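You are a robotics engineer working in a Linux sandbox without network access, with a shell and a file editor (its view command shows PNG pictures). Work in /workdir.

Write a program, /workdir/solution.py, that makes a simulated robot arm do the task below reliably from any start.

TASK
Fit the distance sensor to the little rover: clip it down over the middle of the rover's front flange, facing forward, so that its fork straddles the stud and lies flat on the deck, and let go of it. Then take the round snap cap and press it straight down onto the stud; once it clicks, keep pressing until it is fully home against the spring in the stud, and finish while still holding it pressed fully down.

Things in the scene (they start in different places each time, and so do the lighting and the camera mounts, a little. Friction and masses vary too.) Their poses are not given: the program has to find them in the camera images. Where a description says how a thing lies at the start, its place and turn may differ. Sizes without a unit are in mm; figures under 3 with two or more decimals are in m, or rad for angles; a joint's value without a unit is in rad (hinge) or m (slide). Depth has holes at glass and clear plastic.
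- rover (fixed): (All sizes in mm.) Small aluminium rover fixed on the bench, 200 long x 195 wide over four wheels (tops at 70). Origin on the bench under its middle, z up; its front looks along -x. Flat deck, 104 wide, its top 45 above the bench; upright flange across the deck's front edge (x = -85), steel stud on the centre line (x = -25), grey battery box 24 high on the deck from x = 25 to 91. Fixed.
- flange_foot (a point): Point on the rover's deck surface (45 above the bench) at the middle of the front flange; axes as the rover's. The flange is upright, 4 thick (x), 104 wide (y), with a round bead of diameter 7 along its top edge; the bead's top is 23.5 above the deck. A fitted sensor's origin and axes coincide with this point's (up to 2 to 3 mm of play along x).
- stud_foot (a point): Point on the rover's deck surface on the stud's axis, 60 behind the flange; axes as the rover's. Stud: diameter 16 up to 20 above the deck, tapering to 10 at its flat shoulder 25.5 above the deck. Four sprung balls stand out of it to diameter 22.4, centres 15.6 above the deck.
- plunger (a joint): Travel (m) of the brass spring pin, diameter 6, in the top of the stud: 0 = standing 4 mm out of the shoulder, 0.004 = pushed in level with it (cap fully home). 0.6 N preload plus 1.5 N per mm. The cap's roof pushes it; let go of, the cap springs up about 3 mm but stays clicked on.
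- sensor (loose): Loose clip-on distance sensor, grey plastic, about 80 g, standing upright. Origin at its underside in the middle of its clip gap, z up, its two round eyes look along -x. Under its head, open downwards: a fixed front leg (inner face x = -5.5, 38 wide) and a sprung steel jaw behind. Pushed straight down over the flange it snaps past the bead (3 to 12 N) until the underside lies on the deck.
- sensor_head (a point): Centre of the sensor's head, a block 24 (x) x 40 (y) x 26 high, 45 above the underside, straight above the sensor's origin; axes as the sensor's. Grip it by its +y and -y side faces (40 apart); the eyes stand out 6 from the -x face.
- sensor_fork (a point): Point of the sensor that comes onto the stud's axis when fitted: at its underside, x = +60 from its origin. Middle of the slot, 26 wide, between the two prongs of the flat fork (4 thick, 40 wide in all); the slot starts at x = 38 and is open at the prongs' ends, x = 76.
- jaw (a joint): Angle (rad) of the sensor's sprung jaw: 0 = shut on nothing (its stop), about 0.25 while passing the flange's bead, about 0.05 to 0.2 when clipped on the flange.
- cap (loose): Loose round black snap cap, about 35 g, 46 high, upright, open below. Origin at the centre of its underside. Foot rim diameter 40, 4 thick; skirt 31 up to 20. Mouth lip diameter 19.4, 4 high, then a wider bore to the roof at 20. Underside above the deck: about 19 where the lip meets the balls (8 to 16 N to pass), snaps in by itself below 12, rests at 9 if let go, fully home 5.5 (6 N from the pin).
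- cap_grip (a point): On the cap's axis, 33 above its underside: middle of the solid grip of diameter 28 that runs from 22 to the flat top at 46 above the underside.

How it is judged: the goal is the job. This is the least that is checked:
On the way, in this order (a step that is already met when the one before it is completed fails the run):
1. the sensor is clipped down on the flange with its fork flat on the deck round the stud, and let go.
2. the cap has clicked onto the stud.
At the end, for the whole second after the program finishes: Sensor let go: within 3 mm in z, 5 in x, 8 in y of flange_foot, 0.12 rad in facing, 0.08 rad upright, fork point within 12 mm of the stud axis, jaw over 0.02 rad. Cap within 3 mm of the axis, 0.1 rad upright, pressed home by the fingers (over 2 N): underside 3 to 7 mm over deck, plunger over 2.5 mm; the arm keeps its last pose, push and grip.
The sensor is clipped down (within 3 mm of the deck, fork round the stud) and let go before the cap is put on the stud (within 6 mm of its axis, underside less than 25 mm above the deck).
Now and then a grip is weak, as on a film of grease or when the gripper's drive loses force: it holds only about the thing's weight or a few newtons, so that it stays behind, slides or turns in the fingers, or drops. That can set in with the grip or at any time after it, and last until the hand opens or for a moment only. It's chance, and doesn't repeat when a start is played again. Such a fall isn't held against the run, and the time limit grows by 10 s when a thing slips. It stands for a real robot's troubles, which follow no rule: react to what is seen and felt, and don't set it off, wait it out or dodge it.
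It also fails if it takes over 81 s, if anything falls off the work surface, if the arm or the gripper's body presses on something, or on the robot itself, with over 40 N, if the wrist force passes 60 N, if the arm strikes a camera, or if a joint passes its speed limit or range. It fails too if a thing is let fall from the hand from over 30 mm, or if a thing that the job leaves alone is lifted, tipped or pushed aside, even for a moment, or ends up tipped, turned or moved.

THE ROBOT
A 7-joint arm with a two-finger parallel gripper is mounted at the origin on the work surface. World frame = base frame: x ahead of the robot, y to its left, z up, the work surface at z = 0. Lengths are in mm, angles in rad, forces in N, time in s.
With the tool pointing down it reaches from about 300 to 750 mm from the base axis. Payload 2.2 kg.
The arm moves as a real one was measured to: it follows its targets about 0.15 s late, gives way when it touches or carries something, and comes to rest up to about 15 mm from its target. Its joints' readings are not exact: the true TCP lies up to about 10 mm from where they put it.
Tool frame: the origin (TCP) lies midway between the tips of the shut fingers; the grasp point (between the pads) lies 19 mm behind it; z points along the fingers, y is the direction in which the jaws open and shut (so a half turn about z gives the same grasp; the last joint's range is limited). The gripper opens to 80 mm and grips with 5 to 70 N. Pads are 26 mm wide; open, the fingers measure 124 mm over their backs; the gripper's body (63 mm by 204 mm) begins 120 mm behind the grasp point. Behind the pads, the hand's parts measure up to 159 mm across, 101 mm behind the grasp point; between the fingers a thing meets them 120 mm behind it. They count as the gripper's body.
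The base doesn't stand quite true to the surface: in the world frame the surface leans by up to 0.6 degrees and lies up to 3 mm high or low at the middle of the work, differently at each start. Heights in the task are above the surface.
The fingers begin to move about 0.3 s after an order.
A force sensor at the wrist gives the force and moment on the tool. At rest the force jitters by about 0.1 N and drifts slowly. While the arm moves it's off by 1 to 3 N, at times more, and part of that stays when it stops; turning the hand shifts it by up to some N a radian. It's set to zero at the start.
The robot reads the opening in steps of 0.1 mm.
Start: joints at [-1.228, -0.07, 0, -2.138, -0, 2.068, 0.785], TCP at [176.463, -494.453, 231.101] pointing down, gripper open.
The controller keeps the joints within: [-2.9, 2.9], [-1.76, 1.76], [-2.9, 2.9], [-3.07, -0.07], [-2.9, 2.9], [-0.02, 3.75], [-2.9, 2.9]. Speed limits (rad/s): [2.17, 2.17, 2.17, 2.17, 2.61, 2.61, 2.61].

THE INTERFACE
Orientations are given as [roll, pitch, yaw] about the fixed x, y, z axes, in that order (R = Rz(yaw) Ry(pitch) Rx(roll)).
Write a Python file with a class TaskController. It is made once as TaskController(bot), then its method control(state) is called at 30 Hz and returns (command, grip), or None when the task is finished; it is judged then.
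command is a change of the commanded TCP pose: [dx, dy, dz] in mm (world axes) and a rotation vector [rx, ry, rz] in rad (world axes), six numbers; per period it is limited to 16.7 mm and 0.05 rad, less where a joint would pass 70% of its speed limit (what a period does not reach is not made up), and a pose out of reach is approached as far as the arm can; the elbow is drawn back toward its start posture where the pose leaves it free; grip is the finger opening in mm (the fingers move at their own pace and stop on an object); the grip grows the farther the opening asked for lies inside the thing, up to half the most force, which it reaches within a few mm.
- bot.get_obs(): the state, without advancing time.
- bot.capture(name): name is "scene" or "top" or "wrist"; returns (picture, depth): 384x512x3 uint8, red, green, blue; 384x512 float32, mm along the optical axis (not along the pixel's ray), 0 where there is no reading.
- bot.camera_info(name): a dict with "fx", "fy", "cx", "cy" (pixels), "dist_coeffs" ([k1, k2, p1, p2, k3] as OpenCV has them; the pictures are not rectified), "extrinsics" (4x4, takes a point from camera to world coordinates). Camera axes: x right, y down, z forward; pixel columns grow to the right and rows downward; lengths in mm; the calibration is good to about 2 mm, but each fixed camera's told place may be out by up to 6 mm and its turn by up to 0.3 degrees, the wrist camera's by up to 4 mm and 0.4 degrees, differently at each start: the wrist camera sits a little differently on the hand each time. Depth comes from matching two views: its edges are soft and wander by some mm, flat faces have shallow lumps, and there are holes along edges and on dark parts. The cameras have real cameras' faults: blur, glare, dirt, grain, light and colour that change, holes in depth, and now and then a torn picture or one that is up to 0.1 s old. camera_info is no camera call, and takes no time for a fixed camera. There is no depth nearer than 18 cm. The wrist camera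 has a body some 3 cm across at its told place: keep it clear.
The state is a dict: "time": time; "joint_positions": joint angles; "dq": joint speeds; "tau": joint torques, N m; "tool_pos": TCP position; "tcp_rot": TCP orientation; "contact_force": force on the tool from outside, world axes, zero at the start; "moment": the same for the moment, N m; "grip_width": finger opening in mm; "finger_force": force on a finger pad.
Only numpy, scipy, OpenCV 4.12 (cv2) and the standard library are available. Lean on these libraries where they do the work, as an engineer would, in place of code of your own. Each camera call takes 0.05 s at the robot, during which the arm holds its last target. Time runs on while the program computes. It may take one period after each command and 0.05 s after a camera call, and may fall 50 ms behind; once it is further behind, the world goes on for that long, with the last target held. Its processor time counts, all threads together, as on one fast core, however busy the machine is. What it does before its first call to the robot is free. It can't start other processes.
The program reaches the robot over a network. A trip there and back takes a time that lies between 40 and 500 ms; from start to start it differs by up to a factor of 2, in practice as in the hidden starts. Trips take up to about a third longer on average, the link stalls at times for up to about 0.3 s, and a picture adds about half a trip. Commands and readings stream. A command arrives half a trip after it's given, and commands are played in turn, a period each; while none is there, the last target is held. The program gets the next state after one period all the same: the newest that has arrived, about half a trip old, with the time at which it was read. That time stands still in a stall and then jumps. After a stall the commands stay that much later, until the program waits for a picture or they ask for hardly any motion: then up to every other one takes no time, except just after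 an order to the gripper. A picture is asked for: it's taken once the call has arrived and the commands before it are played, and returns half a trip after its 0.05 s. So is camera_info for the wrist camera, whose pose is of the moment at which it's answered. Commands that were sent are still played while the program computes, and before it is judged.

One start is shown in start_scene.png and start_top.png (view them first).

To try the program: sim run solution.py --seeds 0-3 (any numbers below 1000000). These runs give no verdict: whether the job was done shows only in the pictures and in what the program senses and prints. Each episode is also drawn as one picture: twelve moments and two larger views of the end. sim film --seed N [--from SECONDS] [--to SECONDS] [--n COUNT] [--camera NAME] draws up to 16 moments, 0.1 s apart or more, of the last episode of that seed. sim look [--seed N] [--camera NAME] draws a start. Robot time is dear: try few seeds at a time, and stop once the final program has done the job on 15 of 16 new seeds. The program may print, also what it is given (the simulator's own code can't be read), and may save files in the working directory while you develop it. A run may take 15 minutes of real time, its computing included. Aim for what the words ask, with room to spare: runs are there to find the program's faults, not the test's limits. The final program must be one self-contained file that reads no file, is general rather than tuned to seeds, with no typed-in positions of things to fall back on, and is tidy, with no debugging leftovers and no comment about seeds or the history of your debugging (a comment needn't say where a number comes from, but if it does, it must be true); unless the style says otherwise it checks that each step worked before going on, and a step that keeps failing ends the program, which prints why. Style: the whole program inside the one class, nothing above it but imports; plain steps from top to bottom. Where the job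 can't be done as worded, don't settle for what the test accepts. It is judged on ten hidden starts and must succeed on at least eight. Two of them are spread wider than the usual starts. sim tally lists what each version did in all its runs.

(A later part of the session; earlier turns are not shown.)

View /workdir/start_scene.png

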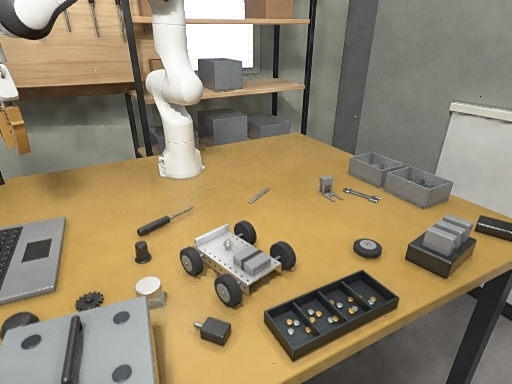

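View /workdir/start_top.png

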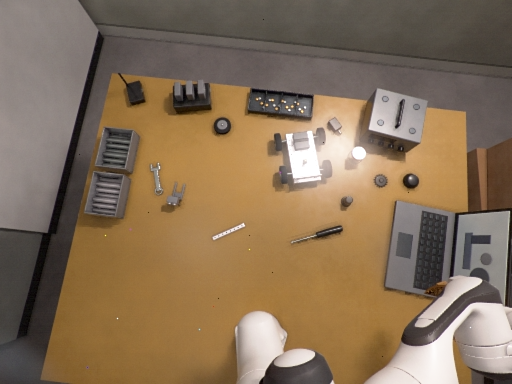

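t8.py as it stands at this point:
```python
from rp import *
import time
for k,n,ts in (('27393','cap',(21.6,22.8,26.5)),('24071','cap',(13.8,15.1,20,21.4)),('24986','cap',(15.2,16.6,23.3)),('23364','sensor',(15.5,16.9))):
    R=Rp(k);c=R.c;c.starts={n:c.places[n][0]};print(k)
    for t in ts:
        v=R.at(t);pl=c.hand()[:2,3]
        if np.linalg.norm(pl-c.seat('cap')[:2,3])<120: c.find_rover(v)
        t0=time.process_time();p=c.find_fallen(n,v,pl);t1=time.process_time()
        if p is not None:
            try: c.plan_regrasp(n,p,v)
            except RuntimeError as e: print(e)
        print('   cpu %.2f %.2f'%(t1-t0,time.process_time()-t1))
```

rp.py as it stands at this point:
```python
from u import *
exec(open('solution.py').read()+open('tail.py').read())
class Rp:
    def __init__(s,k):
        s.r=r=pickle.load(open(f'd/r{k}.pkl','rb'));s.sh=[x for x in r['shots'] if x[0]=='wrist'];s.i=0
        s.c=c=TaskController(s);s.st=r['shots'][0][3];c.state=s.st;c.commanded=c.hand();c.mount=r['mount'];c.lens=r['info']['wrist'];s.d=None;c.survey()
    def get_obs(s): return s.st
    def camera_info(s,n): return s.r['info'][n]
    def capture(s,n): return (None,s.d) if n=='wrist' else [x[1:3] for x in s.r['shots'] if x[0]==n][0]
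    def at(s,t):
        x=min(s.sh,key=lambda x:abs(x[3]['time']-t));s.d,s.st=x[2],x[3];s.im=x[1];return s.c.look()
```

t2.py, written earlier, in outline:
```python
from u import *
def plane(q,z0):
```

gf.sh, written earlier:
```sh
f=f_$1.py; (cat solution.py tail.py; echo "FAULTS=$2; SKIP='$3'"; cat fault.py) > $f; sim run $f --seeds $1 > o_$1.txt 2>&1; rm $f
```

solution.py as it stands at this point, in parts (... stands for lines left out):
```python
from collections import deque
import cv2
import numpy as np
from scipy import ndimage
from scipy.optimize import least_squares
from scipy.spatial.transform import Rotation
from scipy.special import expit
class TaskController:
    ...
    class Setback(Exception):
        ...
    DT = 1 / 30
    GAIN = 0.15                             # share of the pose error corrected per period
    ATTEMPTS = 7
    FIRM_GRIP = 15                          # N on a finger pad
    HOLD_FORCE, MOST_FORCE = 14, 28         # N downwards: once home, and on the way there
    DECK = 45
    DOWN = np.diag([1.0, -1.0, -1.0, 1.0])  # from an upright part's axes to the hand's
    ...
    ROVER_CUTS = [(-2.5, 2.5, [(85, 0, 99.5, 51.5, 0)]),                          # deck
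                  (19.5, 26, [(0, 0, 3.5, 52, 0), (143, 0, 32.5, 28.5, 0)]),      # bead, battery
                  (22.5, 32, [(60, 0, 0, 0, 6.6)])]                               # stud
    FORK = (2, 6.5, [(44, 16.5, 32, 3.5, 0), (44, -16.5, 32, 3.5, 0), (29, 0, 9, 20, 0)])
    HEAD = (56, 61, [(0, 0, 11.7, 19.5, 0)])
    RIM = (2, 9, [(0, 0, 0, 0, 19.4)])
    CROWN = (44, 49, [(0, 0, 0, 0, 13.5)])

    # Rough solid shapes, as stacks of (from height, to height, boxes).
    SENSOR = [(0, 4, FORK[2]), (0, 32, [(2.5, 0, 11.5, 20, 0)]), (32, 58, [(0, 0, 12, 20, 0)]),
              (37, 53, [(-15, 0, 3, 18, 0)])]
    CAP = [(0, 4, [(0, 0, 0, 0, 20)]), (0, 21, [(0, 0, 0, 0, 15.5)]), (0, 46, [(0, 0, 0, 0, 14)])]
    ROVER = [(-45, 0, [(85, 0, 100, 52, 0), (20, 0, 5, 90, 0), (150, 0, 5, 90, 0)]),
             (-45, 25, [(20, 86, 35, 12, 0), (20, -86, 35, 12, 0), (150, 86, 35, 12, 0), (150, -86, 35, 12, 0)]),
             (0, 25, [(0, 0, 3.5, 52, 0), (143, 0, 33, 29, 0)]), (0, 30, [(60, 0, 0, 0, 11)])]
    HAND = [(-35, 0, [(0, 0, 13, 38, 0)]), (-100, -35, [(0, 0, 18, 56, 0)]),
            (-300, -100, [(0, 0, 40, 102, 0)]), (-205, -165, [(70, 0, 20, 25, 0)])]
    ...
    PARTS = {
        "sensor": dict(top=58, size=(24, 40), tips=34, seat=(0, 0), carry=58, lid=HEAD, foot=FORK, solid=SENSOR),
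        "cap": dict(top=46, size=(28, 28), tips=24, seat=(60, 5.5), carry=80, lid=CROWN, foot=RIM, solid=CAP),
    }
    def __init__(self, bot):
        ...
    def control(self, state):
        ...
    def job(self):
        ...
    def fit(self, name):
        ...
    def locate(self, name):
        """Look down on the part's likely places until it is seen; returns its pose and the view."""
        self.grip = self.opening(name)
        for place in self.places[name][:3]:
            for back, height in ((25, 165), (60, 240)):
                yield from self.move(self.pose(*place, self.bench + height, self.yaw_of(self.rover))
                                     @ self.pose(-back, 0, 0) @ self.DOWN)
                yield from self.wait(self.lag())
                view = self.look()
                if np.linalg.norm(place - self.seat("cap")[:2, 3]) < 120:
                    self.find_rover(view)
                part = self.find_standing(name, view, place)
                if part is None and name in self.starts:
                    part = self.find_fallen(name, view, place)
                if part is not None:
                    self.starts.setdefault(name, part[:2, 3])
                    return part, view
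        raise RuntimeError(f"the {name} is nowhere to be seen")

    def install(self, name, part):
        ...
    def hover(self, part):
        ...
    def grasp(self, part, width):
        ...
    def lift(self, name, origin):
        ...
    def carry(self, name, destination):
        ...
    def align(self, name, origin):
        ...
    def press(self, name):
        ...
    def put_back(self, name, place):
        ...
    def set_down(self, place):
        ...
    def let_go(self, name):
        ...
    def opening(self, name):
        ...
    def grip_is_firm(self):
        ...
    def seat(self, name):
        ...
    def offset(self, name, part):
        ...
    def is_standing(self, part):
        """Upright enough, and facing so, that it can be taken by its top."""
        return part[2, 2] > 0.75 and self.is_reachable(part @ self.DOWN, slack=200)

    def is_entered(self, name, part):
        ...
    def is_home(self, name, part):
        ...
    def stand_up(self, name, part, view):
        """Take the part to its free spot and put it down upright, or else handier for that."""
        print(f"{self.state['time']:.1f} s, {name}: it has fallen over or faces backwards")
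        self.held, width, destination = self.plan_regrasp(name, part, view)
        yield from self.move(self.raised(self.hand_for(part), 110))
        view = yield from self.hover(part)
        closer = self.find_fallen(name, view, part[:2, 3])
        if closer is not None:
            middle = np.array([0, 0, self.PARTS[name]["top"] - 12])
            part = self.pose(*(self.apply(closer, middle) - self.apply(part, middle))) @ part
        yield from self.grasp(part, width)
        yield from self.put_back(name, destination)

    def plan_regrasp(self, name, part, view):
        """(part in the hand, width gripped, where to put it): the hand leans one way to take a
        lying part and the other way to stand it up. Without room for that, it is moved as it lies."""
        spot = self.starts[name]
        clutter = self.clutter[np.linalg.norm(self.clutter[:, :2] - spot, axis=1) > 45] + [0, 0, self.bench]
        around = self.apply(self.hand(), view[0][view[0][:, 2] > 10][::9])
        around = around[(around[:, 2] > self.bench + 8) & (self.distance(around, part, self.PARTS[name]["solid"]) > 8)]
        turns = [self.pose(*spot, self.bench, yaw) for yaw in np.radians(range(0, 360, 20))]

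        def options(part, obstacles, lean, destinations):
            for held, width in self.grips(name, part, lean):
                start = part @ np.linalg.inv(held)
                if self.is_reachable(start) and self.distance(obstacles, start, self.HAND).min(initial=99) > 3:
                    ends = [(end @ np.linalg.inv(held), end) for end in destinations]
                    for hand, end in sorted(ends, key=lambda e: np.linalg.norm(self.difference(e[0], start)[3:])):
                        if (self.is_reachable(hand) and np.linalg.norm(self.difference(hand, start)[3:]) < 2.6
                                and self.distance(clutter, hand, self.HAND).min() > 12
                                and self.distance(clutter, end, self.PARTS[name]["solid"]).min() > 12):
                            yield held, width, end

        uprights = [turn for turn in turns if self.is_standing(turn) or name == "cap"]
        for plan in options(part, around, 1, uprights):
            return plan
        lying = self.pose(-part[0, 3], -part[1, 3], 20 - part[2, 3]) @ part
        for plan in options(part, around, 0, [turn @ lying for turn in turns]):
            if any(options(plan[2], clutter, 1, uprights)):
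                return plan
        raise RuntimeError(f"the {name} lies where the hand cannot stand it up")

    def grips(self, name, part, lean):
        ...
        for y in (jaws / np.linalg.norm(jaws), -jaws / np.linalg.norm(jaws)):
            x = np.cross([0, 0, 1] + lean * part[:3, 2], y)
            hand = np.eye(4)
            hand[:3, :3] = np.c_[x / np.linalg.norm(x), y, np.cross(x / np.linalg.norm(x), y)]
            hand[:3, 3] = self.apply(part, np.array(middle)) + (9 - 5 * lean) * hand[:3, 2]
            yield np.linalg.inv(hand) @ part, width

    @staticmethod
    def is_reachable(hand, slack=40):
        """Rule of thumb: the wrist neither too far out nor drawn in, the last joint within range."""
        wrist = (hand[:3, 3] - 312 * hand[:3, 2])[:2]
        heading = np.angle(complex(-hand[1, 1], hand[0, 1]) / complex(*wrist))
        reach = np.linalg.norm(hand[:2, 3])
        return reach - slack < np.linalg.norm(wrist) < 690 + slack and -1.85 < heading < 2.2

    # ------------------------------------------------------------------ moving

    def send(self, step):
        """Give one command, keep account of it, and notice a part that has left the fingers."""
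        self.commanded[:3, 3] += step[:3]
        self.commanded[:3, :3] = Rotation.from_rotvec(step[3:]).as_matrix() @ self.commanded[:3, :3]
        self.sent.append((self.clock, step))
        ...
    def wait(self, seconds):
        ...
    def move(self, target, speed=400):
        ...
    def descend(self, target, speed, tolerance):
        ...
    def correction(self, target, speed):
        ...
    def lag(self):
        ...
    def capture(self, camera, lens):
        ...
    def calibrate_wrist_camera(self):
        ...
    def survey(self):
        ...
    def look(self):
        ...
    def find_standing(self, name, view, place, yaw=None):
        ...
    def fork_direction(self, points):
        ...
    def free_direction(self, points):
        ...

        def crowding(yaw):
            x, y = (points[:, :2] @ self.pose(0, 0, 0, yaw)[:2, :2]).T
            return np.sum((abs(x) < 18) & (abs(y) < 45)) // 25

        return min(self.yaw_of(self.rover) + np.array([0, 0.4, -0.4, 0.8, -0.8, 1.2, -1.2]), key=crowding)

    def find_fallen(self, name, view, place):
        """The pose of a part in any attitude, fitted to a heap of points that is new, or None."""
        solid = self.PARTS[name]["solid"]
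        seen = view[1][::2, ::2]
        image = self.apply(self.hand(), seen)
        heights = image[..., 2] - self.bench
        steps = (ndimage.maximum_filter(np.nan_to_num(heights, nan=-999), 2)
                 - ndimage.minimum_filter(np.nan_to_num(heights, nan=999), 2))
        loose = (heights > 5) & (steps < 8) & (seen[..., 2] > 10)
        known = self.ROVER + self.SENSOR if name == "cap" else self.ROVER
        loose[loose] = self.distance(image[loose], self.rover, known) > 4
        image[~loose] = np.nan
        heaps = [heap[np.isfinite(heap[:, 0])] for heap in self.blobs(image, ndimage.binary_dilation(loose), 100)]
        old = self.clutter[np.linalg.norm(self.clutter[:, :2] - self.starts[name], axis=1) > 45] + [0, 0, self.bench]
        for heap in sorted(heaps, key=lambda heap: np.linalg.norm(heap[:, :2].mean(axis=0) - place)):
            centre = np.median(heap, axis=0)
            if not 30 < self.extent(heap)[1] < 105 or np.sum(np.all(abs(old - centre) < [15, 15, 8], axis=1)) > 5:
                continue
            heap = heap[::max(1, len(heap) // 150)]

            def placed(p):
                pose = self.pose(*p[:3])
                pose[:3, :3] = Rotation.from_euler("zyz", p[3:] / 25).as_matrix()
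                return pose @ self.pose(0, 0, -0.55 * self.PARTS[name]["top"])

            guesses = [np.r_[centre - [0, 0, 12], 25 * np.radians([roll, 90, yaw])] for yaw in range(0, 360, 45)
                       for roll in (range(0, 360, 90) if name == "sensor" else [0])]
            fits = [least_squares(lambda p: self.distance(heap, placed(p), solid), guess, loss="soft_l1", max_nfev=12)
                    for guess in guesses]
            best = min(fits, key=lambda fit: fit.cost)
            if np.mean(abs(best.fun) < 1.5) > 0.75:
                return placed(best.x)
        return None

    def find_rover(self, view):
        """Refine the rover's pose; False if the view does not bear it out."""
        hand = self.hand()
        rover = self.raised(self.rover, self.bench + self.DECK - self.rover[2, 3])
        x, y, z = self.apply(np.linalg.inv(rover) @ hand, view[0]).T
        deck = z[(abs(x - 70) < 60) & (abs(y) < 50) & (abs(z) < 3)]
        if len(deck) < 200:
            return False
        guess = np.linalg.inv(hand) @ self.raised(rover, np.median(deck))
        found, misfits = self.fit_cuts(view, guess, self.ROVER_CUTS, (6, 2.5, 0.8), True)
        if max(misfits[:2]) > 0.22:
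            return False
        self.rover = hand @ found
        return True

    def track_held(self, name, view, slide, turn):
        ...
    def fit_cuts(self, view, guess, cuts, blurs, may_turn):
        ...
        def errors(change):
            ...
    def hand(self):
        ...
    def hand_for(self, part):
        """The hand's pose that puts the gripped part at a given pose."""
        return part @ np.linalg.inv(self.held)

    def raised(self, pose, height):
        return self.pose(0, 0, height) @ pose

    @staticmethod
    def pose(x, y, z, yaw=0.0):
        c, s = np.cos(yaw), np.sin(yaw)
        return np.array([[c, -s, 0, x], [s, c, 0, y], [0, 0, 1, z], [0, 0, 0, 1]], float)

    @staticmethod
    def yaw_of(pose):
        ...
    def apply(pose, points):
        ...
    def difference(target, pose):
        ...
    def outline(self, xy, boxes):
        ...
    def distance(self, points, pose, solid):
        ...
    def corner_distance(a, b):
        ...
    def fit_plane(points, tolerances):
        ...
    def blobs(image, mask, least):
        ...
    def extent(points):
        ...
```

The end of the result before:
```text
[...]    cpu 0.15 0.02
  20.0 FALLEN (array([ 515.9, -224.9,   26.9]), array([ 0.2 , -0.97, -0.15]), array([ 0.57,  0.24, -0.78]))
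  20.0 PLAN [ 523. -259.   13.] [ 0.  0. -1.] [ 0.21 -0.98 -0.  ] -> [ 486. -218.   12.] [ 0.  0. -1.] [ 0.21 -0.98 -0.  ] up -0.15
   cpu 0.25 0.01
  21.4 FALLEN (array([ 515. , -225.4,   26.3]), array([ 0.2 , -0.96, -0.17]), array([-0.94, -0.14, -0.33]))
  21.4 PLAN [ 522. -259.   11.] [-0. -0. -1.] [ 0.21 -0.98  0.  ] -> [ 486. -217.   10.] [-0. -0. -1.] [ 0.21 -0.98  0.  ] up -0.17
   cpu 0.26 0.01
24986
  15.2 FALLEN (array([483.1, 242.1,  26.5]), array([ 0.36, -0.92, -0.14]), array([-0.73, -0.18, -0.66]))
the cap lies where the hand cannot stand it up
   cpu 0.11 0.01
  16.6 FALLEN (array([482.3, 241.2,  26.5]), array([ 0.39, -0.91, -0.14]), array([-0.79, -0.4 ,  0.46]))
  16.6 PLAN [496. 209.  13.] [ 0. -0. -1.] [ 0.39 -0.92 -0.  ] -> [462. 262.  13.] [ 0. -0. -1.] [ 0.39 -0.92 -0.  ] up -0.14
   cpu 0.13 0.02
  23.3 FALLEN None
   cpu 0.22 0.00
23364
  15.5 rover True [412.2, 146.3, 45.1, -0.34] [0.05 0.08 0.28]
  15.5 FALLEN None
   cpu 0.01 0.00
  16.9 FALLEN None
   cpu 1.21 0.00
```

```bash
cd /workdir; python3 - <<'E'
s=open('solution.py').read()
def rep(a,b):
    global s
    assert s.count(a)==1,(s.count(a),a)
    s=s.replace(a,b)
def between(a,b,new):
    global s
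    i=s.index(a);j=s.index(b,i);s=s[:i]+new+s[j:]
between("        around = self.apply(self.hand(), view[0][view","        turns = [",'''        around = self.things_in(view).reshape(-1, 3)
        around = around[self.distance(around, part, self.PARTS[name]["solid"]) > 8]
''')
between("        seen = view[1][::2, ::2]\n","        heaps = ",'''        image = self.things_in(view)
        known = self.ROVER + self.SENSOR if name == "cap" else self.ROVER
        loose = np.isfinite(image[..., 0])
        loose[loose] = self.distance(image[loose], self.rover, known) > 4
        image[~loose] = np.nan
''')
rep('''    def find_fallen(self''','''    def things_in(self, view):
        """Image of the points above the bench, NaN elsewhere, on the fingers and on depth edges."""
        seen = view[1][::2, ::2]
        image = self.apply(self.hand(), seen)
        heights = image[..., 2] - self.bench
        steps = (ndimage.maximum_filter(np.nan_to_num(heights, nan=-999), 3)
                 - ndimage.minimum_filter(np.nan_to_num(heights, nan=999), 3))
        image[~((heights > 5) & (steps < 12) & (seen[..., 2] > 15))] = np.nan
        return image

    def find_fallen(self''')
open('solution.py','w').write(s)
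E
OMP_NUM_THREADS=1 python3 t8.py; cat > t9.py <<'E'
from rp import *
from t2 import scat
R=Rp('23364');c=R.c;v=R.at(15.5);c.find_rover(v);im=c.things_in(v);p=im[np.isfinite(im[...,0])];p=c.apply(np.linalg.inv(c.rover),p);p=p[(abs(p[:,1]-22)<24)&(p[:,0]<100)]
cv2.imwrite('m.png',np.hstack([scat(p,(0,2),(20,40),cv=p[:,1],W=800,H=600),scat(p,(0,1),(20,20),cv=p[:,2],W=800,H=600)]))
E
python3 t9.py
```

View /workdir/m.png

```text
27393
  21.6 FALLEN (array([ 465.5, -364.9,   27.8]), array([-0.22, -0.97, -0.14]), array([ 0.94, -0.24,  0.22]))
  21.6 PLAN [ 458. -399.   14.] [ 0.  0. -1.] [-0.22 -0.98  0.  ] -> [ 424. -276.   13.] [ 0.  0. -1.] [-0.22 -0.98  0.  ] up -0.14
   cpu 0.26 0.02
  22.8 FALLEN (array([ 466.5, -365.6,   27.4]), array([-0.25, -0.96, -0.13]), array([-0.97,  0.24,  0.07]))
  22.8 PLAN [ 458. -399.   14.] [-0.  0. -1.] [-0.25 -0.97 -0.  ] -> [ 422. -276.   14.] [-0.  0. -1.] [-0.25 -0.97 -0.  ] up -0.13
   cpu 0.10 0.02
  26.5 FALLEN (array([ 457.9, -400.2,   20.8]), array([0.22, 0.91, 0.34]), array([-0.5 , -0.2 ,  0.85]))
  26.5 PLAN [ 466. -368.   24.] [-0. -0. -1.] [ 0.24  0.97 -0.  ] -> [ 439. -210.   32.] [-0. -0. -1.] [ 0.24  0.97 -0.  ] up 0.34
   cpu 0.12 0.02
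24071
  13.8 FALLEN (array([ 515.3, -222.4,   22.9]), array([ 0.23, -0.96, -0.15]), array([ 0.94,  0.25, -0.21]))
  13.8 PLAN [ 523. -256.    9.] [ 0.  0. -1.] [ 0.23 -0.97 -0.  ] -> [ 486. -217.    8.] [ 0.  0. -1.] [ 0.23 -0.97 -0.  ] up -0.15
   cpu 0.13 0.02
  15.1 FALLEN (array([ 523.6, -257.3,   14.5]), array([-0.2 ,  0.91,  0.36]), array([ 0.84, -0.03,  0.55]))
  15.1 PLAN [ 517. -225.   18.] [-0. -0. -1.] [-0.21  0.98  0.  ] -> [ 483. -151.   26.] [-0. -0. -1.] [0.13 0.99 0.  ] up 0.36
   cpu 0.12 0.02
  20.0 FALLEN (array([ 515.5, -225.1,   26.9]), array([ 0.21, -0.97, -0.15]), array([-0.97, -0.2 , -0.11]))
  20.0 PLAN [ 523. -259.   13.] [ 0.  0. -1.] [ 0.22 -0.98 -0.  ] -> [ 486. -218.   12.] [ 0.  0. -1.] [ 0.22 -0.98 -0.  ] up -0.15
   cpu 0.26 0.02
  21.4 FALLEN (array([ 515.1, -226. ,   26.2]), array([ 0.2 , -0.97, -0.17]), array([-0.97, -0.22,  0.12]))
the cap lies where the hand cannot stand it up
   cpu 0.27 0.05
24986
  15.2 FALLEN (array([482.9, 242.1,  26.5]), array([ 0.36, -0.92, -0.13]), array([0.75, 0.2 , 0.63]))
  15.2 PLAN [495. 210.  13.] [ 0. -0. -1.] [ 0.36 -0.93 -0.  ] -> [461. 262.  13.] [ 0. -0. -1.] [ 0.36 -0.93 -0.  ] up -0.13
   cpu 0.13 0.03
  16.6 FALLEN (array([482. , 241. ,  26.5]), array([ 0.39, -0.91, -0.14]), array([-0.85, -0.3 , -0.44]))
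  16.6 PLAN [496. 209.  13.] [ 0. -0. -1.] [ 0.39 -0.92  0.  ] -> [462. 262.  13.] [ 0. -0. -1.] [ 0.39 -0.92  0.  ] up -0.14
   cpu 0.12 0.02
  23.3 FALLEN None
   cpu 0.15 0.00
23364
  15.5 rover True [412.2, 146.3, 45.1, -0.34] [0.05 0.08 0.28]
  15.5 FALLEN None
   cpu 0.62 0.00
  16.9 FALLEN None
   cpu 1.11 0.00
  15.5 rover True [412.2, 146.3, 45.1, -0.34] [0.05 0.08 0.28]
```

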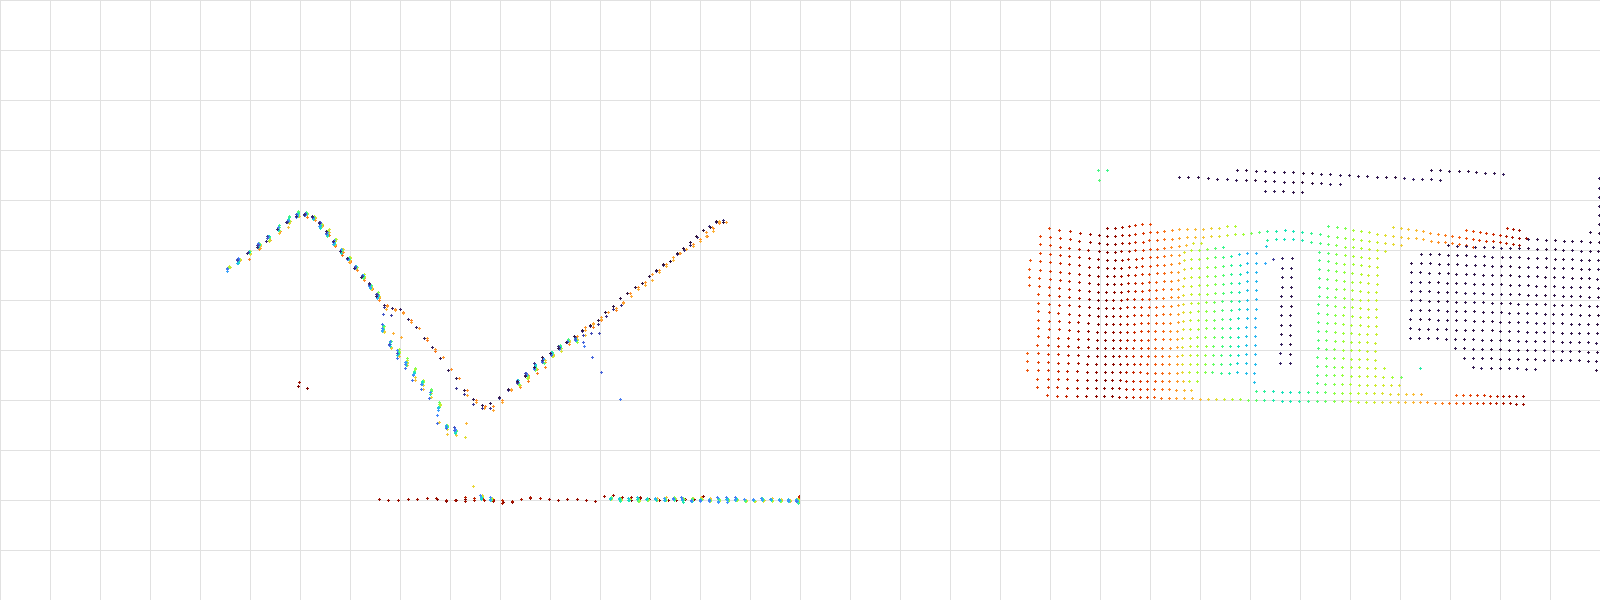

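```bash
cd /workdir; python3 - <<'E'
s=open('solution.py').read()
def rep(a,b):
    global s
    assert s.count(a)==1,(s.count(a),a)
    s=s.replace(a,b)
def between(a,b,new):
    global s
    i=s.index(a);j=s.index(b,i);s=s[:i]+new+s[j:]
between("    SENSOR = [","    CAP = [",'''    SENSOR = [(0, 4, FORK[2]), (0, 32, [(-0.5, 0, 8, 19, 0), (10, 16.5, 4, 3.5, 0), (10, -16.5, 4, 3.5, 0)]),
              (32, 58, [(0, 0, 12, 20, 0)]), (37, 53, [(-15, 0, 3, 18, 0)])]
''')
rep("690 + slack","715 + slack")
rep('''        if closer is not None:
            middle''','''        if closer is not None and closer[:3, 2] @ part[:3, 2] > 0.9:
            middle''')
between("            heap = heap[::max","    def find_rover(",'''            part, agreement = self.fit_solid(name, heap[::max(1, len(heap) // 150)])
            if agreement > 0.75:
                return part
        return None

    def fit_solid(self, name, points):
        """The best pose of a part's solid shape on points, and the share of them that lie on it."""
        spec = self.PARTS[name]
        mm_per_radian = 25
        # A lying cap rests on its rim and its top's edge, so its tilt is known; the sensor's is not.
        tilt, pull, rolls = (98, 2, [0]) if name == "cap" else (70, 0, [0, 90, 180, 270])

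        def placed(p):
            pose = self.pose(*p[:3])
            pose[:3, :3] = Rotation.from_euler("zyz", p[3:] / mm_per_radian).as_matrix()
            return pose @ self.pose(0, 0, -0.55 * spec["top"])

        def errors(p):
            return np.r_[self.distance(points, placed(p), spec["solid"]), pull * (p[4] - guesses[0][4])]

        guesses = [np.r_[np.median(points, axis=0) - [0, 0, 12], mm_per_radian * np.radians([roll, tilt, yaw])]
                   for yaw in range(0, 360, 45) for roll in rolls]
        best = min((least_squares(errors, guess, loss="soft_l1", max_nfev=14) for guess in guesses),
                   key=lambda fit: fit.cost)
        return placed(best.x), np.mean(abs(best.fun) < 1.5)

''')
rep('''        solid = self.PARTS[name]["solid"]
        image = self.things_in''','''        image = self.things_in''')
open('solution.py','w').write(s)
open('tail.py','a').write('''    def fit_solid(s,*a):
        r=super().fit_solid(*a); s._p('solid',r[0][:3,3].round(),round(r[1],2)); return r
''')
E
OMP_NUM_THREADS=1 python3 t8.py
```

```text
27393
  21.6 solid [ 570. -156.   62.] 0.64
  21.6 solid [ 465. -365.   28.] 0.91
  21.6 FALLEN (array([ 465.3, -364.9,   27.8]), array([-0.21, -0.97, -0.14]), array([ 0.56, -0.24,  0.79]))
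  21.6 PLAN [ 459. -396.   20.] [ 0.16  0.74 -0.66] [-0.14 -0.64 -0.75] -> [ 430. -245.   40.] [-0.17 -0.73 -0.66] [-0.15 -0.64  0.75] up 1.0
   cpu 0.32 0.02
  22.8 solid [ 466. -366.   28.] 0.98
  22.8 FALLEN (array([ 466.4, -365.6,   27.7]), array([-0.25, -0.96, -0.14]), array([-0.01, -0.14,  0.99]))
  22.8 PLAN [ 459. -396.   20.] [ 0.19  0.73 -0.66] [-0.16 -0.64 -0.75] -> [ 431. -245.   40.] [-0.11 -0.75 -0.66] [-0.1  -0.65  0.75] up 1.0
   cpu 0.14 0.02
  26.5 solid [ 466. -366.   29.] 0.92
  26.5 FALLEN (array([ 465.5, -366.2,   29.1]), array([-0.2 , -0.97, -0.13]), array([ 0.43, -0.2 ,  0.88]))
  26.5 PLAN [ 459. -400.   16.] [-0. -0. -1.] [-0.2  -0.98 -0.  ] -> [ 413. -271.   15.] [-0. -0. -1.] [-0.52 -0.85 -0.  ] up -0.13
   cpu 0.15 0.03
24071
  13.8 solid [ 515. -222.   23.] 0.93
  13.8 FALLEN (array([ 515.3, -222.4,   22.9]), array([ 0.23, -0.96, -0.15]), array([-0.2 , -0.19,  0.96]))
  13.8 PLAN [ 523. -253.   15.] [-0.17  0.74 -0.65] [ 0.15 -0.64 -0.76] -> [ 478. -187.   35.] [-0.05 -0.76 -0.65] [-0.04 -0.65  0.76] up 1.0
   cpu 0.16 0.02
  15.1 solid [ 515. -216.   29.] 0.78
  15.1 FALLEN (array([ 514.5, -216.4,   28.5]), array([ 0.22, -0.95, -0.24]), array([-0.61,  0.06, -0.79]))
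  15.1 PLAN [ 522. -249.   11.] [ 0. -0. -1.] [ 0.22 -0.97  0.  ] -> [ 497. -212.    5.] [-0.  0. -1.] [ 0.54 -0.84  0.  ] up -0.24
   cpu 0.15 0.04
  20.0 solid [ 593. -420.    7.] 0.41
  20.0 solid [ 515. -225.   27.] 0.99
  20.0 FALLEN (array([ 515.5, -225.1,   26.8]), array([ 0.21, -0.97, -0.14]), array([-0.8 , -0.09, -0.59]))
  20.0 PLAN [ 522. -256.   19.] [-0.16  0.74 -0.65] [ 0.14 -0.64 -0.76] -> [ 480. -181.   39.] [ 0.45  0.6  -0.65] [0.39 0.52 0.76] up 1.0
   cpu 0.35 0.02
  21.4 solid [ 599. -416.    7.] 0.45
  21.4 solid [ 515. -226.   26.] 0.98
  21.4 FALLEN (array([ 515.1, -226. ,   26.1]), array([ 0.2 , -0.97, -0.16]), array([-0.95, -0.23,  0.21]))
  21.4 PLAN [ 521. -257.   18.] [-0.15  0.75 -0.65] [ 0.13 -0.63 -0.76] -> [ 478. -187.   38.] [-0.1  -0.76 -0.65] [-0.09 -0.64  0.76] up 1.0
   cpu 0.33 0.02
24986
  15.2 solid [483. 242.  26.] 1.0
  15.2 FALLEN (array([483.1, 241.7,  26.4]), array([ 0.36, -0.92, -0.13]), array([-0.92, -0.37,  0.1 ]))
  15.2 PLAN [496. 209.  13.] [-0.  0. -1.] [ 0.36 -0.93  0.  ] -> [461. 262.  13.] [-0.  0. -1.] [ 0.36 -0.93  0.  ] up -0.13
   cpu 0.13 0.02
  16.6 solid [482. 241.  27.] 0.99
  16.6 FALLEN (array([482. , 241. ,  26.6]), array([ 0.39, -0.91, -0.14]), array([-0.5 , -0.08, -0.86]))
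  16.6 PLAN [496. 209.  13.] [ 0.  0. -1.] [ 0.39 -0.92 -0.  ] -> [462. 262.  13.] [ 0.  0. -1.] [ 0.39 -0.92 -0.  ] up -0.14
   cpu 0.15 0.03
  23.3 solid [ 595. -414.   15.] 0.44
  23.3 FALLEN None
   cpu 0.16 0.00
23364
  15.5 rover True [412.2, 146.3, 45.1, -0.34] [0.05 0.08 0.28]
  15.5 solid [445. 152.  51.] 0.99
  15.5 FALLEN (array([444.7, 152.5,  51. ]), array([-0.58,  0.24,  0.78]), array([ 0.73, -0.27,  0.63]))
  15.5 PLAN [418. 163.  77.] [-0.01 -0.02 -1.  ] [ 0.93 -0.36  0.  ] -> [471. 318.  46.] [-0.01 -0.01 -1.  ] [ 0.75 -0.66  0.  ] up 0.78
   cpu 0.99 0.04
  16.9 solid [445. 154.  50.] 1.0
  16.9 FALLEN (array([444.9, 154.4,  50.4]), array([-0.59,  0.21,  0.78]), array([ 0.73, -0.26,  0.63]))
  16.9 PLAN [418. 164.  76.] [ 0.  0. -1.] [ 0.94 -0.33  0.  ] -> [470. 317.  45.] [ 0.  0. -1.] [ 0.77 -0.64  0.  ] up 0.78
   cpu 0.87 0.02
```

```bash
cd /workdir; python3 - <<'E'
s=open('solution.py').read()
def rep(a,b):
    global s
    assert s.count(a)==1,(s.count(a),a)
    s=s.replace(a,b)
def between(a,b,new):
    global s
    i=s.index(a);j=s.index(b,i);s=s[:i]+new+s[j:]
rep("agreement > 0.75","agreement > 0.8")
rep('[:2, 3]) < 120','[:2, 3]) < 200')
rep("part[2, 2] > 0.75 and self.is_reachable(part @ self.DOWN, slack=200)","part[2, 2] > 0.85 and self.can_turn_to(part @ self.DOWN)")
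between("    @staticmethod\n    def is_reachable","    # ------------------------------------------------------------------ moving",'''    def is_reachable(self, hand):
        """Rule of thumb for a leaning hand: the wrist neither too far out nor drawn in."""
        reach = np.linalg.norm(hand[:2, 3])
        return max(340, reach - 110) < np.linalg.norm(self.wrist_place(hand)) < 750 and self.can_turn_to(hand)

    def can_turn_to(self, hand):
        """Whether the hand's turn from the arm's own direction is within the last joint's range."""
        return -1.85 < np.angle(complex(-hand[1, 1], hand[0, 1]) / complex(*self.wrist_place(hand))) < 2.2

    @staticmethod
    def wrist_place(hand):
        return hand[:2, 3] - 312 * hand[:2, 2]

''')
open('solution.py','w').write(s)
E
sh gf.sh 21 "[('cap','carry',0.6,'drop')]" sensor & sh gf.sh 22 "[('cap','carry',0.7,'drop')]" sensor & sh gf.sh 23 "[('cap','carry',0.4,'drop')]" sensor & sh gf.sh 24 "[('sensor','carry',0.6,'drop')]" cap & wait; cat o_21.txt o_22.txt o_23.txt o_24.txt | grep -v "rover True"
```

```text
seed 21: ran (57.01 s, 1.13 s of it while the program computed)
  peaks (forces smoothed over 0.04 s; joint_speed as a share of its limit): {'wrist_N': 19.51, 'joint_speed': 0.71}
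  printed:
    The sensor is clipped on and let go.
      2.7 find cap [430.9, -254.7, 8.4, -0.279, 0.0] [0.05 0.12] bench 8.2
      4.0 find cap [432.1, -254.2, 8.8, -0.279, 0.0] [0.03 0.09] bench 8.7
      8.2 held True [-0.8, -0.3, 24.2, 0.002, 0.007] d [-0.7 -0.3  0.1] [0.04] off [-157.8 -228.9  -16.7]
      8.8 FAULT drop
      9.2 WEAK 18.7 25.3 [ 439. -265.  149.]
    9.8 s, cap: it is no longer in the fingers
      9.8 firm/open 0.0 16.9 [ 501. -205.  152.]
      12.5 find cap None None bench 6.9
      12.5 solid [ 428. -320.   27.] 0.94
      12.5 FALLEN (array([ 427.8, -319.8,   27.1]), array([-0.09, -0.99, -0.13]), array([-0.14, -0.11,  0.98]))
    12.5 s, cap: it has fallen over or faces backwards
      12.5 PLAN [ 425. -351.   20.] [ 0.07  0.75 -0.66] [-0.06 -0.66 -0.75] -> [ 431. -258.   39.] [ 0.03 -0.75 -0.66] [ 0.03 -0.66  0.75] up 1.0
      16.2 solid [ 424. -323.   25.] 0.99
      16.2 FALLEN (array([ 424. , -323.1,   25.4]), array([-0.09, -0.99, -0.14]), array([-0.99,  0.11, -0.13]))
      31.8 find cap [433.0, -257.6, 8.5, -0.293, 0.0] [0.07 0.12] bench 8.4
      33.1 find cap [433.1, -258.1, 8.7, -0.293, 0.0] [0.05 0.08] bench 8.6
    36.6 s, cap: no firm grip
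      39.5 find cap [431.6, -269.7, 7.7, -0.293, 0.0] [0.04 0.13] bench 7.5
      40.7 find cap [432.3, -270.6, 8.7, -0.293, 0.0] [0.04 0.09] bench 8.6
      45.4 held True [-0.9, -0.1, 24.2, -0.001, 0.002] d [-0.7 -0.1  0. ] [0.03] off [-147.1 -236.4   -3.5]
      48.2 held True [-1.2, -0.1, 24.0, -0.001, 0.002] d [-0.3  0.  -0.2] [0.04] off [ 2.2 -1.7 96.9]
      51.5 held True [-1.0, 0.0, 24.1, -0.001, 0.002] d [0.2 0.1 0.1] [0.04] off [-1.2 -2.6 36.4]
      55.5 held True [-1.6, 0.1, 24.1, -0.001, 0.002] d [-0.6  0.1 -0. ] [0.04] off [1.5 0.5 5.5]
      55.5 HOME True [1.5 0.5 5.5] 0.0 0 F [-2.6  0.2 14. ]
      55.5 worst entry 0.8
    The cap is held pressed home.
    REC 27393
seed 21 drawn, picture: /workdir/pics/film_38_21.png
1 run
seed 22: ran (68.06 s, 1.26 s of it while the program computed)
  peaks (forces smoothed over 0.04 s; joint_speed as a share of its limit): {'wrist_N': 20.4, 'joint_speed': 0.71}
  printed:
    The sensor is clipped on and let go.
      3.4 find cap [487.7, -189.2, 2.9, 0.07, 0.0] [0.06 0.19] bench 2.9
      4.7 find cap [488.8, -188.6, 3.1, 0.07, 0.0] [0.04 0.08] bench 3.0
      9.5 held True [0.5, -0.4, 24.0, 0.003, 0.01] d [-0.  -0.4 -0.2] [0.02] off [ -84.4 -245.   -21.6]
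      10.2 FAULT drop
      10.7 WEAK 5.2 26.2 [ 497. -196.  150.]
    11.2 s, cap: it is no longer in the fingers
      11.2 firm/open 0.0 16.9 [525. -80. 149.]
      13.8 find cap None [0.26 0.39] bench 2.2
      13.8 solid [ 513. -233.   22.] 0.91
      13.8 FALLEN (array([ 513.2, -233.1,   22.5]), array([ 0.19, -0.97, -0.13]), array([ 0.42,  0.2 , -0.88]))
    13.8 s, cap: it has fallen over or faces backwards
      13.8 PLAN [ 520. -267.    9.] [-0.  0. -1.] [ 0.19 -0.98  0.  ] -> [ 494. -223.    9.] [-0.  0. -1.] [ 0.19 -0.98  0.  ] up -0.13
      17.4 solid [ 515. -234.   24.] 1.0
      17.4 FALLEN (array([ 514.6, -233.7,   23.9]), array([ 0.18, -0.97, -0.14]), array([-0.37, -0.2 ,  0.91]))
      30.2 find cap None None bench 3.1
      30.2 solid [ 485. -191.   23.] 0.98
      30.2 FALLEN (array([ 484.8, -191.3,   23.1]), array([ 0.21, -0.97, -0.13]), array([-0.39, -0.21,  0.9 ]))
    30.2 s, cap: it has fallen over or faces backwards
      30.2 PLAN [ 491. -222.   16.] [-0.16  0.74 -0.66] [ 0.14 -0.64 -0.75] -> [ 488. -192.   35.] [ 0.06 -0.75 -0.66] [ 0.05 -0.66  0.75] up 1.0
      33.9 solid [ 482. -191.   20.] 0.99
      33.9 FALLEN (array([ 481.8, -191.4,   19.6]), array([ 0.2 , -0.97, -0.14]), array([-0.98, -0.19, -0.07]))
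      50.5 find cap [482.2, -189.3, 2.5, 0.103, 0.0] [0.08 0.12] bench 2.5
      52.0 find cap [482.2, -190.1, 2.3, 0.103, 0.0] [0.03 0.12] bench 2.3
      56.7 held True [-0.1, -0.3, 20.3, 0.004, 0.002] d [ 1.1 -0.3 -1.1] [0.04] off [-102.  -239.8   -0.7]
      59.5 held True [-0.2, -0.1, 20.4, 0.004, 0.002] d [-0.   0.2  0.1] [0.04] off [ -3.   -9.4 100.7]
      62.6 held True [-0.1, -0.1, 20.3, 0.004, 0.002] d [ 0.1  0.1 -0.1] [0.04] off [-1.5 -0.9 37. ]
      66.5 held True [-0.4, -0.2, 19.8, 0.004, 0.002] d [-0.4 -0.1 -0.5] [0.03] off [1.8 0.6 5.6]
      66.5 HOME True [1.8 0.6 5.6] 0.001 0 F [-2.8 -0.5 15.4]
      66.5 worst entry 1.1
    The cap is held pressed home.
    REC 24071
seed 22 drawn, picture: /workdir/pics/film_41_22.png
1 run
seed 23: stopped at 91.01 s: out of time (91.01 s, 1.96 s of it while the program computed)
  peaks (forces smoothed over 0.04 s; joint_speed as a share of its limit): {'wrist_N': 6.52, 'joint_speed': 0.37}
  printed:
    The sensor is clipped on and let go.
      5.0 find cap [452.9, 294.6, 6.3, -0.279, 0.0] [0.11 0.09] bench 6.2
      6.4 find cap [453.7, 294.8, 5.8, -0.279, 0.0] [0.05 0.09] bench 5.8
      10.9 held True [-4.0, -0.4, 22.8, -0.006, 0.014] d [-1.1 -0.4 -1. ] [0.04] off [-122.8  238.3  -18.6]
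      11.4 FAULT drop
      11.8 WEAK 18.1 25.5 [468. 296. 133.]
    12.4 s, cap: it is no longer in the fingers
      12.4 firm/open 0.0 16.8 [479. 248. 143.]
      15.1 find cap None None bench 6.1
      15.1 solid [480. 237.  26.] 1.0
      15.1 FALLEN (array([480.1, 237.3,  25.8]), array([ 0.36, -0.92, -0.13]), array([-0.73, -0.19, -0.66]))
    15.1 s, cap: it has fallen over or faces backwards
      15.1 PLAN [493. 205.  12.] [-0. -0. -1.] [ 0.37 -0.93 -0.  ] -> [466. 262.  13.] [-0. -0. -1.] [ 0.37 -0.93 -0.  ] up -0.13
      17.9 solid [483. 239.  27.] 1.0
      17.9 FALLEN (array([482.8, 239. ,  27.2]), array([ 0.37, -0.92, -0.14]), array([ 0.68,  0.36, -0.64]))
      29.5 find cap None None bench 6.6
      29.5 solid [450. 295.  27.] 1.0
      29.5 FALLEN (array([449.8, 294.7,  26.8]), array([ 0.34, -0.93, -0.14]), array([0.93, 0.33, 0.15]))
    29.5 s, cap: it has fallen over or faces backwards
      29.5 PLAN [462. 262.  13.] [ 0.  0. -1.] [ 0.35 -0.94 -0.  ] -> [465. 262.  13.] [ 0.  0. -1.] [ 0.35 -0.94 -0.  ] up -0.14
      32.3 solid [452. 295.  27.] 1.0
      32.3 FALLEN (array([452. , 295.1,  26.8]), array([ 0.34, -0.93, -0.14]), array([0.94, 0.34, 0.07]))
      44.2 find cap None None bench 6.6
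      44.2 solid [449. 294.  27.] 1.0
      44.2 FALLEN (array([449.2, 293.6,  26.6]), array([ 0.35, -0.93, -0.14]), array([-0.93, -0.36,  0.03]))
    44.2 s, cap: it has fallen over or faces backwards
      44.2 PLAN [461. 261.  13.] [-0.  0. -1.] [ 0.35 -0.94 -0.  ] -> [465. 262.  13.] [-0.  0. -1.] [ 0.35 -0.94 -0.  ] up -0.14
      47.1 solid [451. 295.  27.] 1.0
      47.1 FALLEN (array([451.1, 295. ,  26.8]), array([ 0.35, -0.93, -0.14]), array([-0.53, -0.32,  0.79]))
      58.8 find cap None None bench 6.6
      58.8 solid [450. 294.  27.] 1.0
      58.8 FALLEN (array([449.7, 294. ,  26.8]), array([ 0.35, -0.93, -0.14]), array([-0.92, -0.3 , -0.26]))
    58.8 s, cap: it has fallen over or faces backwards
      58.8 PLAN [462. 262.  13.] [ 0. -0. -1.] [ 0.35 -0.94  0.  ] -> [483. 278.  13.] [-0. -0. -1.] [ 0.87 -0.49  0.  ] up -0.14
      61.6 solid [452. 295.  27.] 1.0
      61.6 FALLEN (array([451.5, 294.7,  26.7]), array([ 0.35, -0.92, -0.14]), array([0.56, 0.09, 0.82]))
      73.6 find cap None None bench 6.6
      73.6 solid [452. 295.  27.] 1.0
      73.6 FALLEN (array([452.4, 294.7,  26.7]), array([ 0.86, -0.49, -0.14]), array([-0.51, -0.81, -0.29]))
    73.6 s, cap: it has fallen over or faces backwards
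      73.6 PLAN [483. 278.  13.] [-0.  0. -1.] [ 0.87 -0.49  0.  ] -> [483. 278.  13.] [-0.  0. -1.] [ 0.87 -0.49  0.  ] up -0.14
      75.6 solid [454. 295.  27.] 1.0
      75.6 FALLEN (array([453.5, 295. ,  27. ]), array([ 0.86, -0.49, -0.14]), array([-0.38, -0.44, -0.81]))
    79.3 s, cap: no firm grip
    REC 24986
      82.4 find cap None None bench 6.5
      82.4 solid [452. 295.  27.] 1.0
      82.4 FALLEN (array([452.3, 294.7,  26.6]), array([ 0.86, -0.49, -0.14]), array([0.51, 0.81, 0.28]))
    82.4 s, cap: it has fallen over or faces backwards
      82.4 PLAN [482. 277.  13.] [ 0.  0. -1.] [ 0.87 -0.5   0.  ] -> [483. 277.  13.] [ 0.  0. -1.] [ 0.87 -0.5   0.  ] up -0.14
      84.4 solid [453. 295.  27.] 1.0
      84.4 FALLEN (array([453.5, 295. ,  27.2]), array([ 0.86, -0.49, -0.14]), array([-0.51, -0.79, -0.35]))
seed 23 drawn, picture: /workdir/pics/film_39_23.png
1 run
seed 24: stopped at 81.00 s: out of time (81.0 s, 4.77 s of it while the program computed)
  peaks (forces smoothed over 0.04 s; joint_speed as a share of its limit): {'wrist_N': 5.46, 'joint_speed': 0.71}
  printed:
      3.5 find sensor [448.4, -192.0, 1.9, -0.125, 0.0] [0.07 0.06] bench 1.9
      4.8 find sensor [450.0, -190.0, 1.9, -0.129, 0.0] [0.06 0.06] bench 2.0
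      9.4 held True [0.4, -0.5, 34.5, -0.015, 0.007] d [ 0.3 -0.5  0.3] [0.07] off [  18.  -264.1  -23.9]
      10.1 FAULT drop
      10.5 WEAK 13.1 38.8 [ 458. -196.  139.]
    11.1 s, sensor: it is no longer in the fingers
      11.1 firm/open 0.0 29.4 [457. -85. 133.]
      13.8 find sensor None None bench 2.5
      13.8 solid [ 404. -193.   22.] 0.97
      13.8 FALLEN (array([ 403.9, -193.2,   21.8]), array([ 0.43, -0.9 ,  0.01]), array([0.9 , 0.43, 0.02]))
    13.8 s, sensor: it has fallen over or faces backwards
      13.8 PLAN [ 419. -233.   19.] [-0.29  0.64 -0.71] [ 0.32 -0.64 -0.7 ] -> [ 445. -195.   45.] [ 0.   -0.7  -0.71] [-0.   -0.71  0.7 ] up 1.0
      17.4 solid [672. 540.   4.] 0.82
      17.4 FALLEN (array([671.9, 540.5,   4. ]), array([ 0.05, -0.03,  1.  ]), array([-0.99, -0.1 ,  0.05]))
      34.2 find sensor None None bench 1.7
      34.2 solid [ 467. -171.   23.] 0.98
      34.2 FALLEN (array([ 467. , -171.4,   22.7]), array([ 0.13,  0.99, -0.02]), array([ 0.99, -0.13,  0.02]))
    34.2 s, sensor: it has fallen over or faces backwards
      34.2 PLAN [ 470. -126.   13.] [ 0.02 -0.   -1.  ] [0.13 0.99 0.  ] -> [ 451. -147.   12.] [ 0.02 -0.   -1.  ] [0.13 0.99 0.  ] up -0.02
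      38.1 solid [ 453. -159.   22.] 0.88
      38.1 FALLEN (array([ 452.6, -158.5,   22.4]), array([ 0.55,  0.84, -0.  ]), array([ 0.84, -0.55, -0.01]))
      53.2 find sensor None None bench 1.7
      53.2 solid [ 431. -170.   21.] 0.98
      53.2 FALLEN (array([ 430.9, -169.9,   20.9]), array([0.65, 0.76, 0.02]), array([ 0.76, -0.65,  0.02]))
    53.2 s, sensor: it has fallen over or faces backwards
      53.2 PLAN [ 458. -134.   13.] [ 0.02 -0.02 -1.  ] [0.65 0.76 0.  ] -> [ 486. -168.   13.] [ 0.01 -0.02 -1.  ] [0.87 0.49 0.  ] up 0.02
      56.2 solid [ 433. -172.   22.] 0.88
      56.2 FALLEN (array([ 433.4, -172.1,   21.6]), array([0.57, 0.82, 0.01]), array([ 0.82, -0.57,  0.02]))
      69.5 find sensor None None bench 1.7
      69.5 solid [ 458. -177.   21.] 0.97
      69.5 FALLEN (array([ 457.5, -177.2,   21.1]), array([0.98, 0.2 , 0.01]), array([ 0.2 , -0.98,  0.02]))
    69.5 s, sensor: it has fallen over or faces backwards
      69.5 PLAN [ 501. -165.   12.] [ 0.   -0.02 -1.  ] [0.98 0.2  0.  ] -> [ 492. -180.   13.] [ 0.   -0.02 -1.  ] [0.98 0.2  0.  ] up 0.01
      72.1 solid [ 458. -178.   22.] 0.92
      72.1 FALLEN (array([ 457.9, -178.2,   22. ]), array([0.97, 0.25, 0.01]), array([ 0.25, -0.97,  0.02]))
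    REC 24591
seed 24 drawn, picture: /workdir/pics/film_40_24.png
1 run
```

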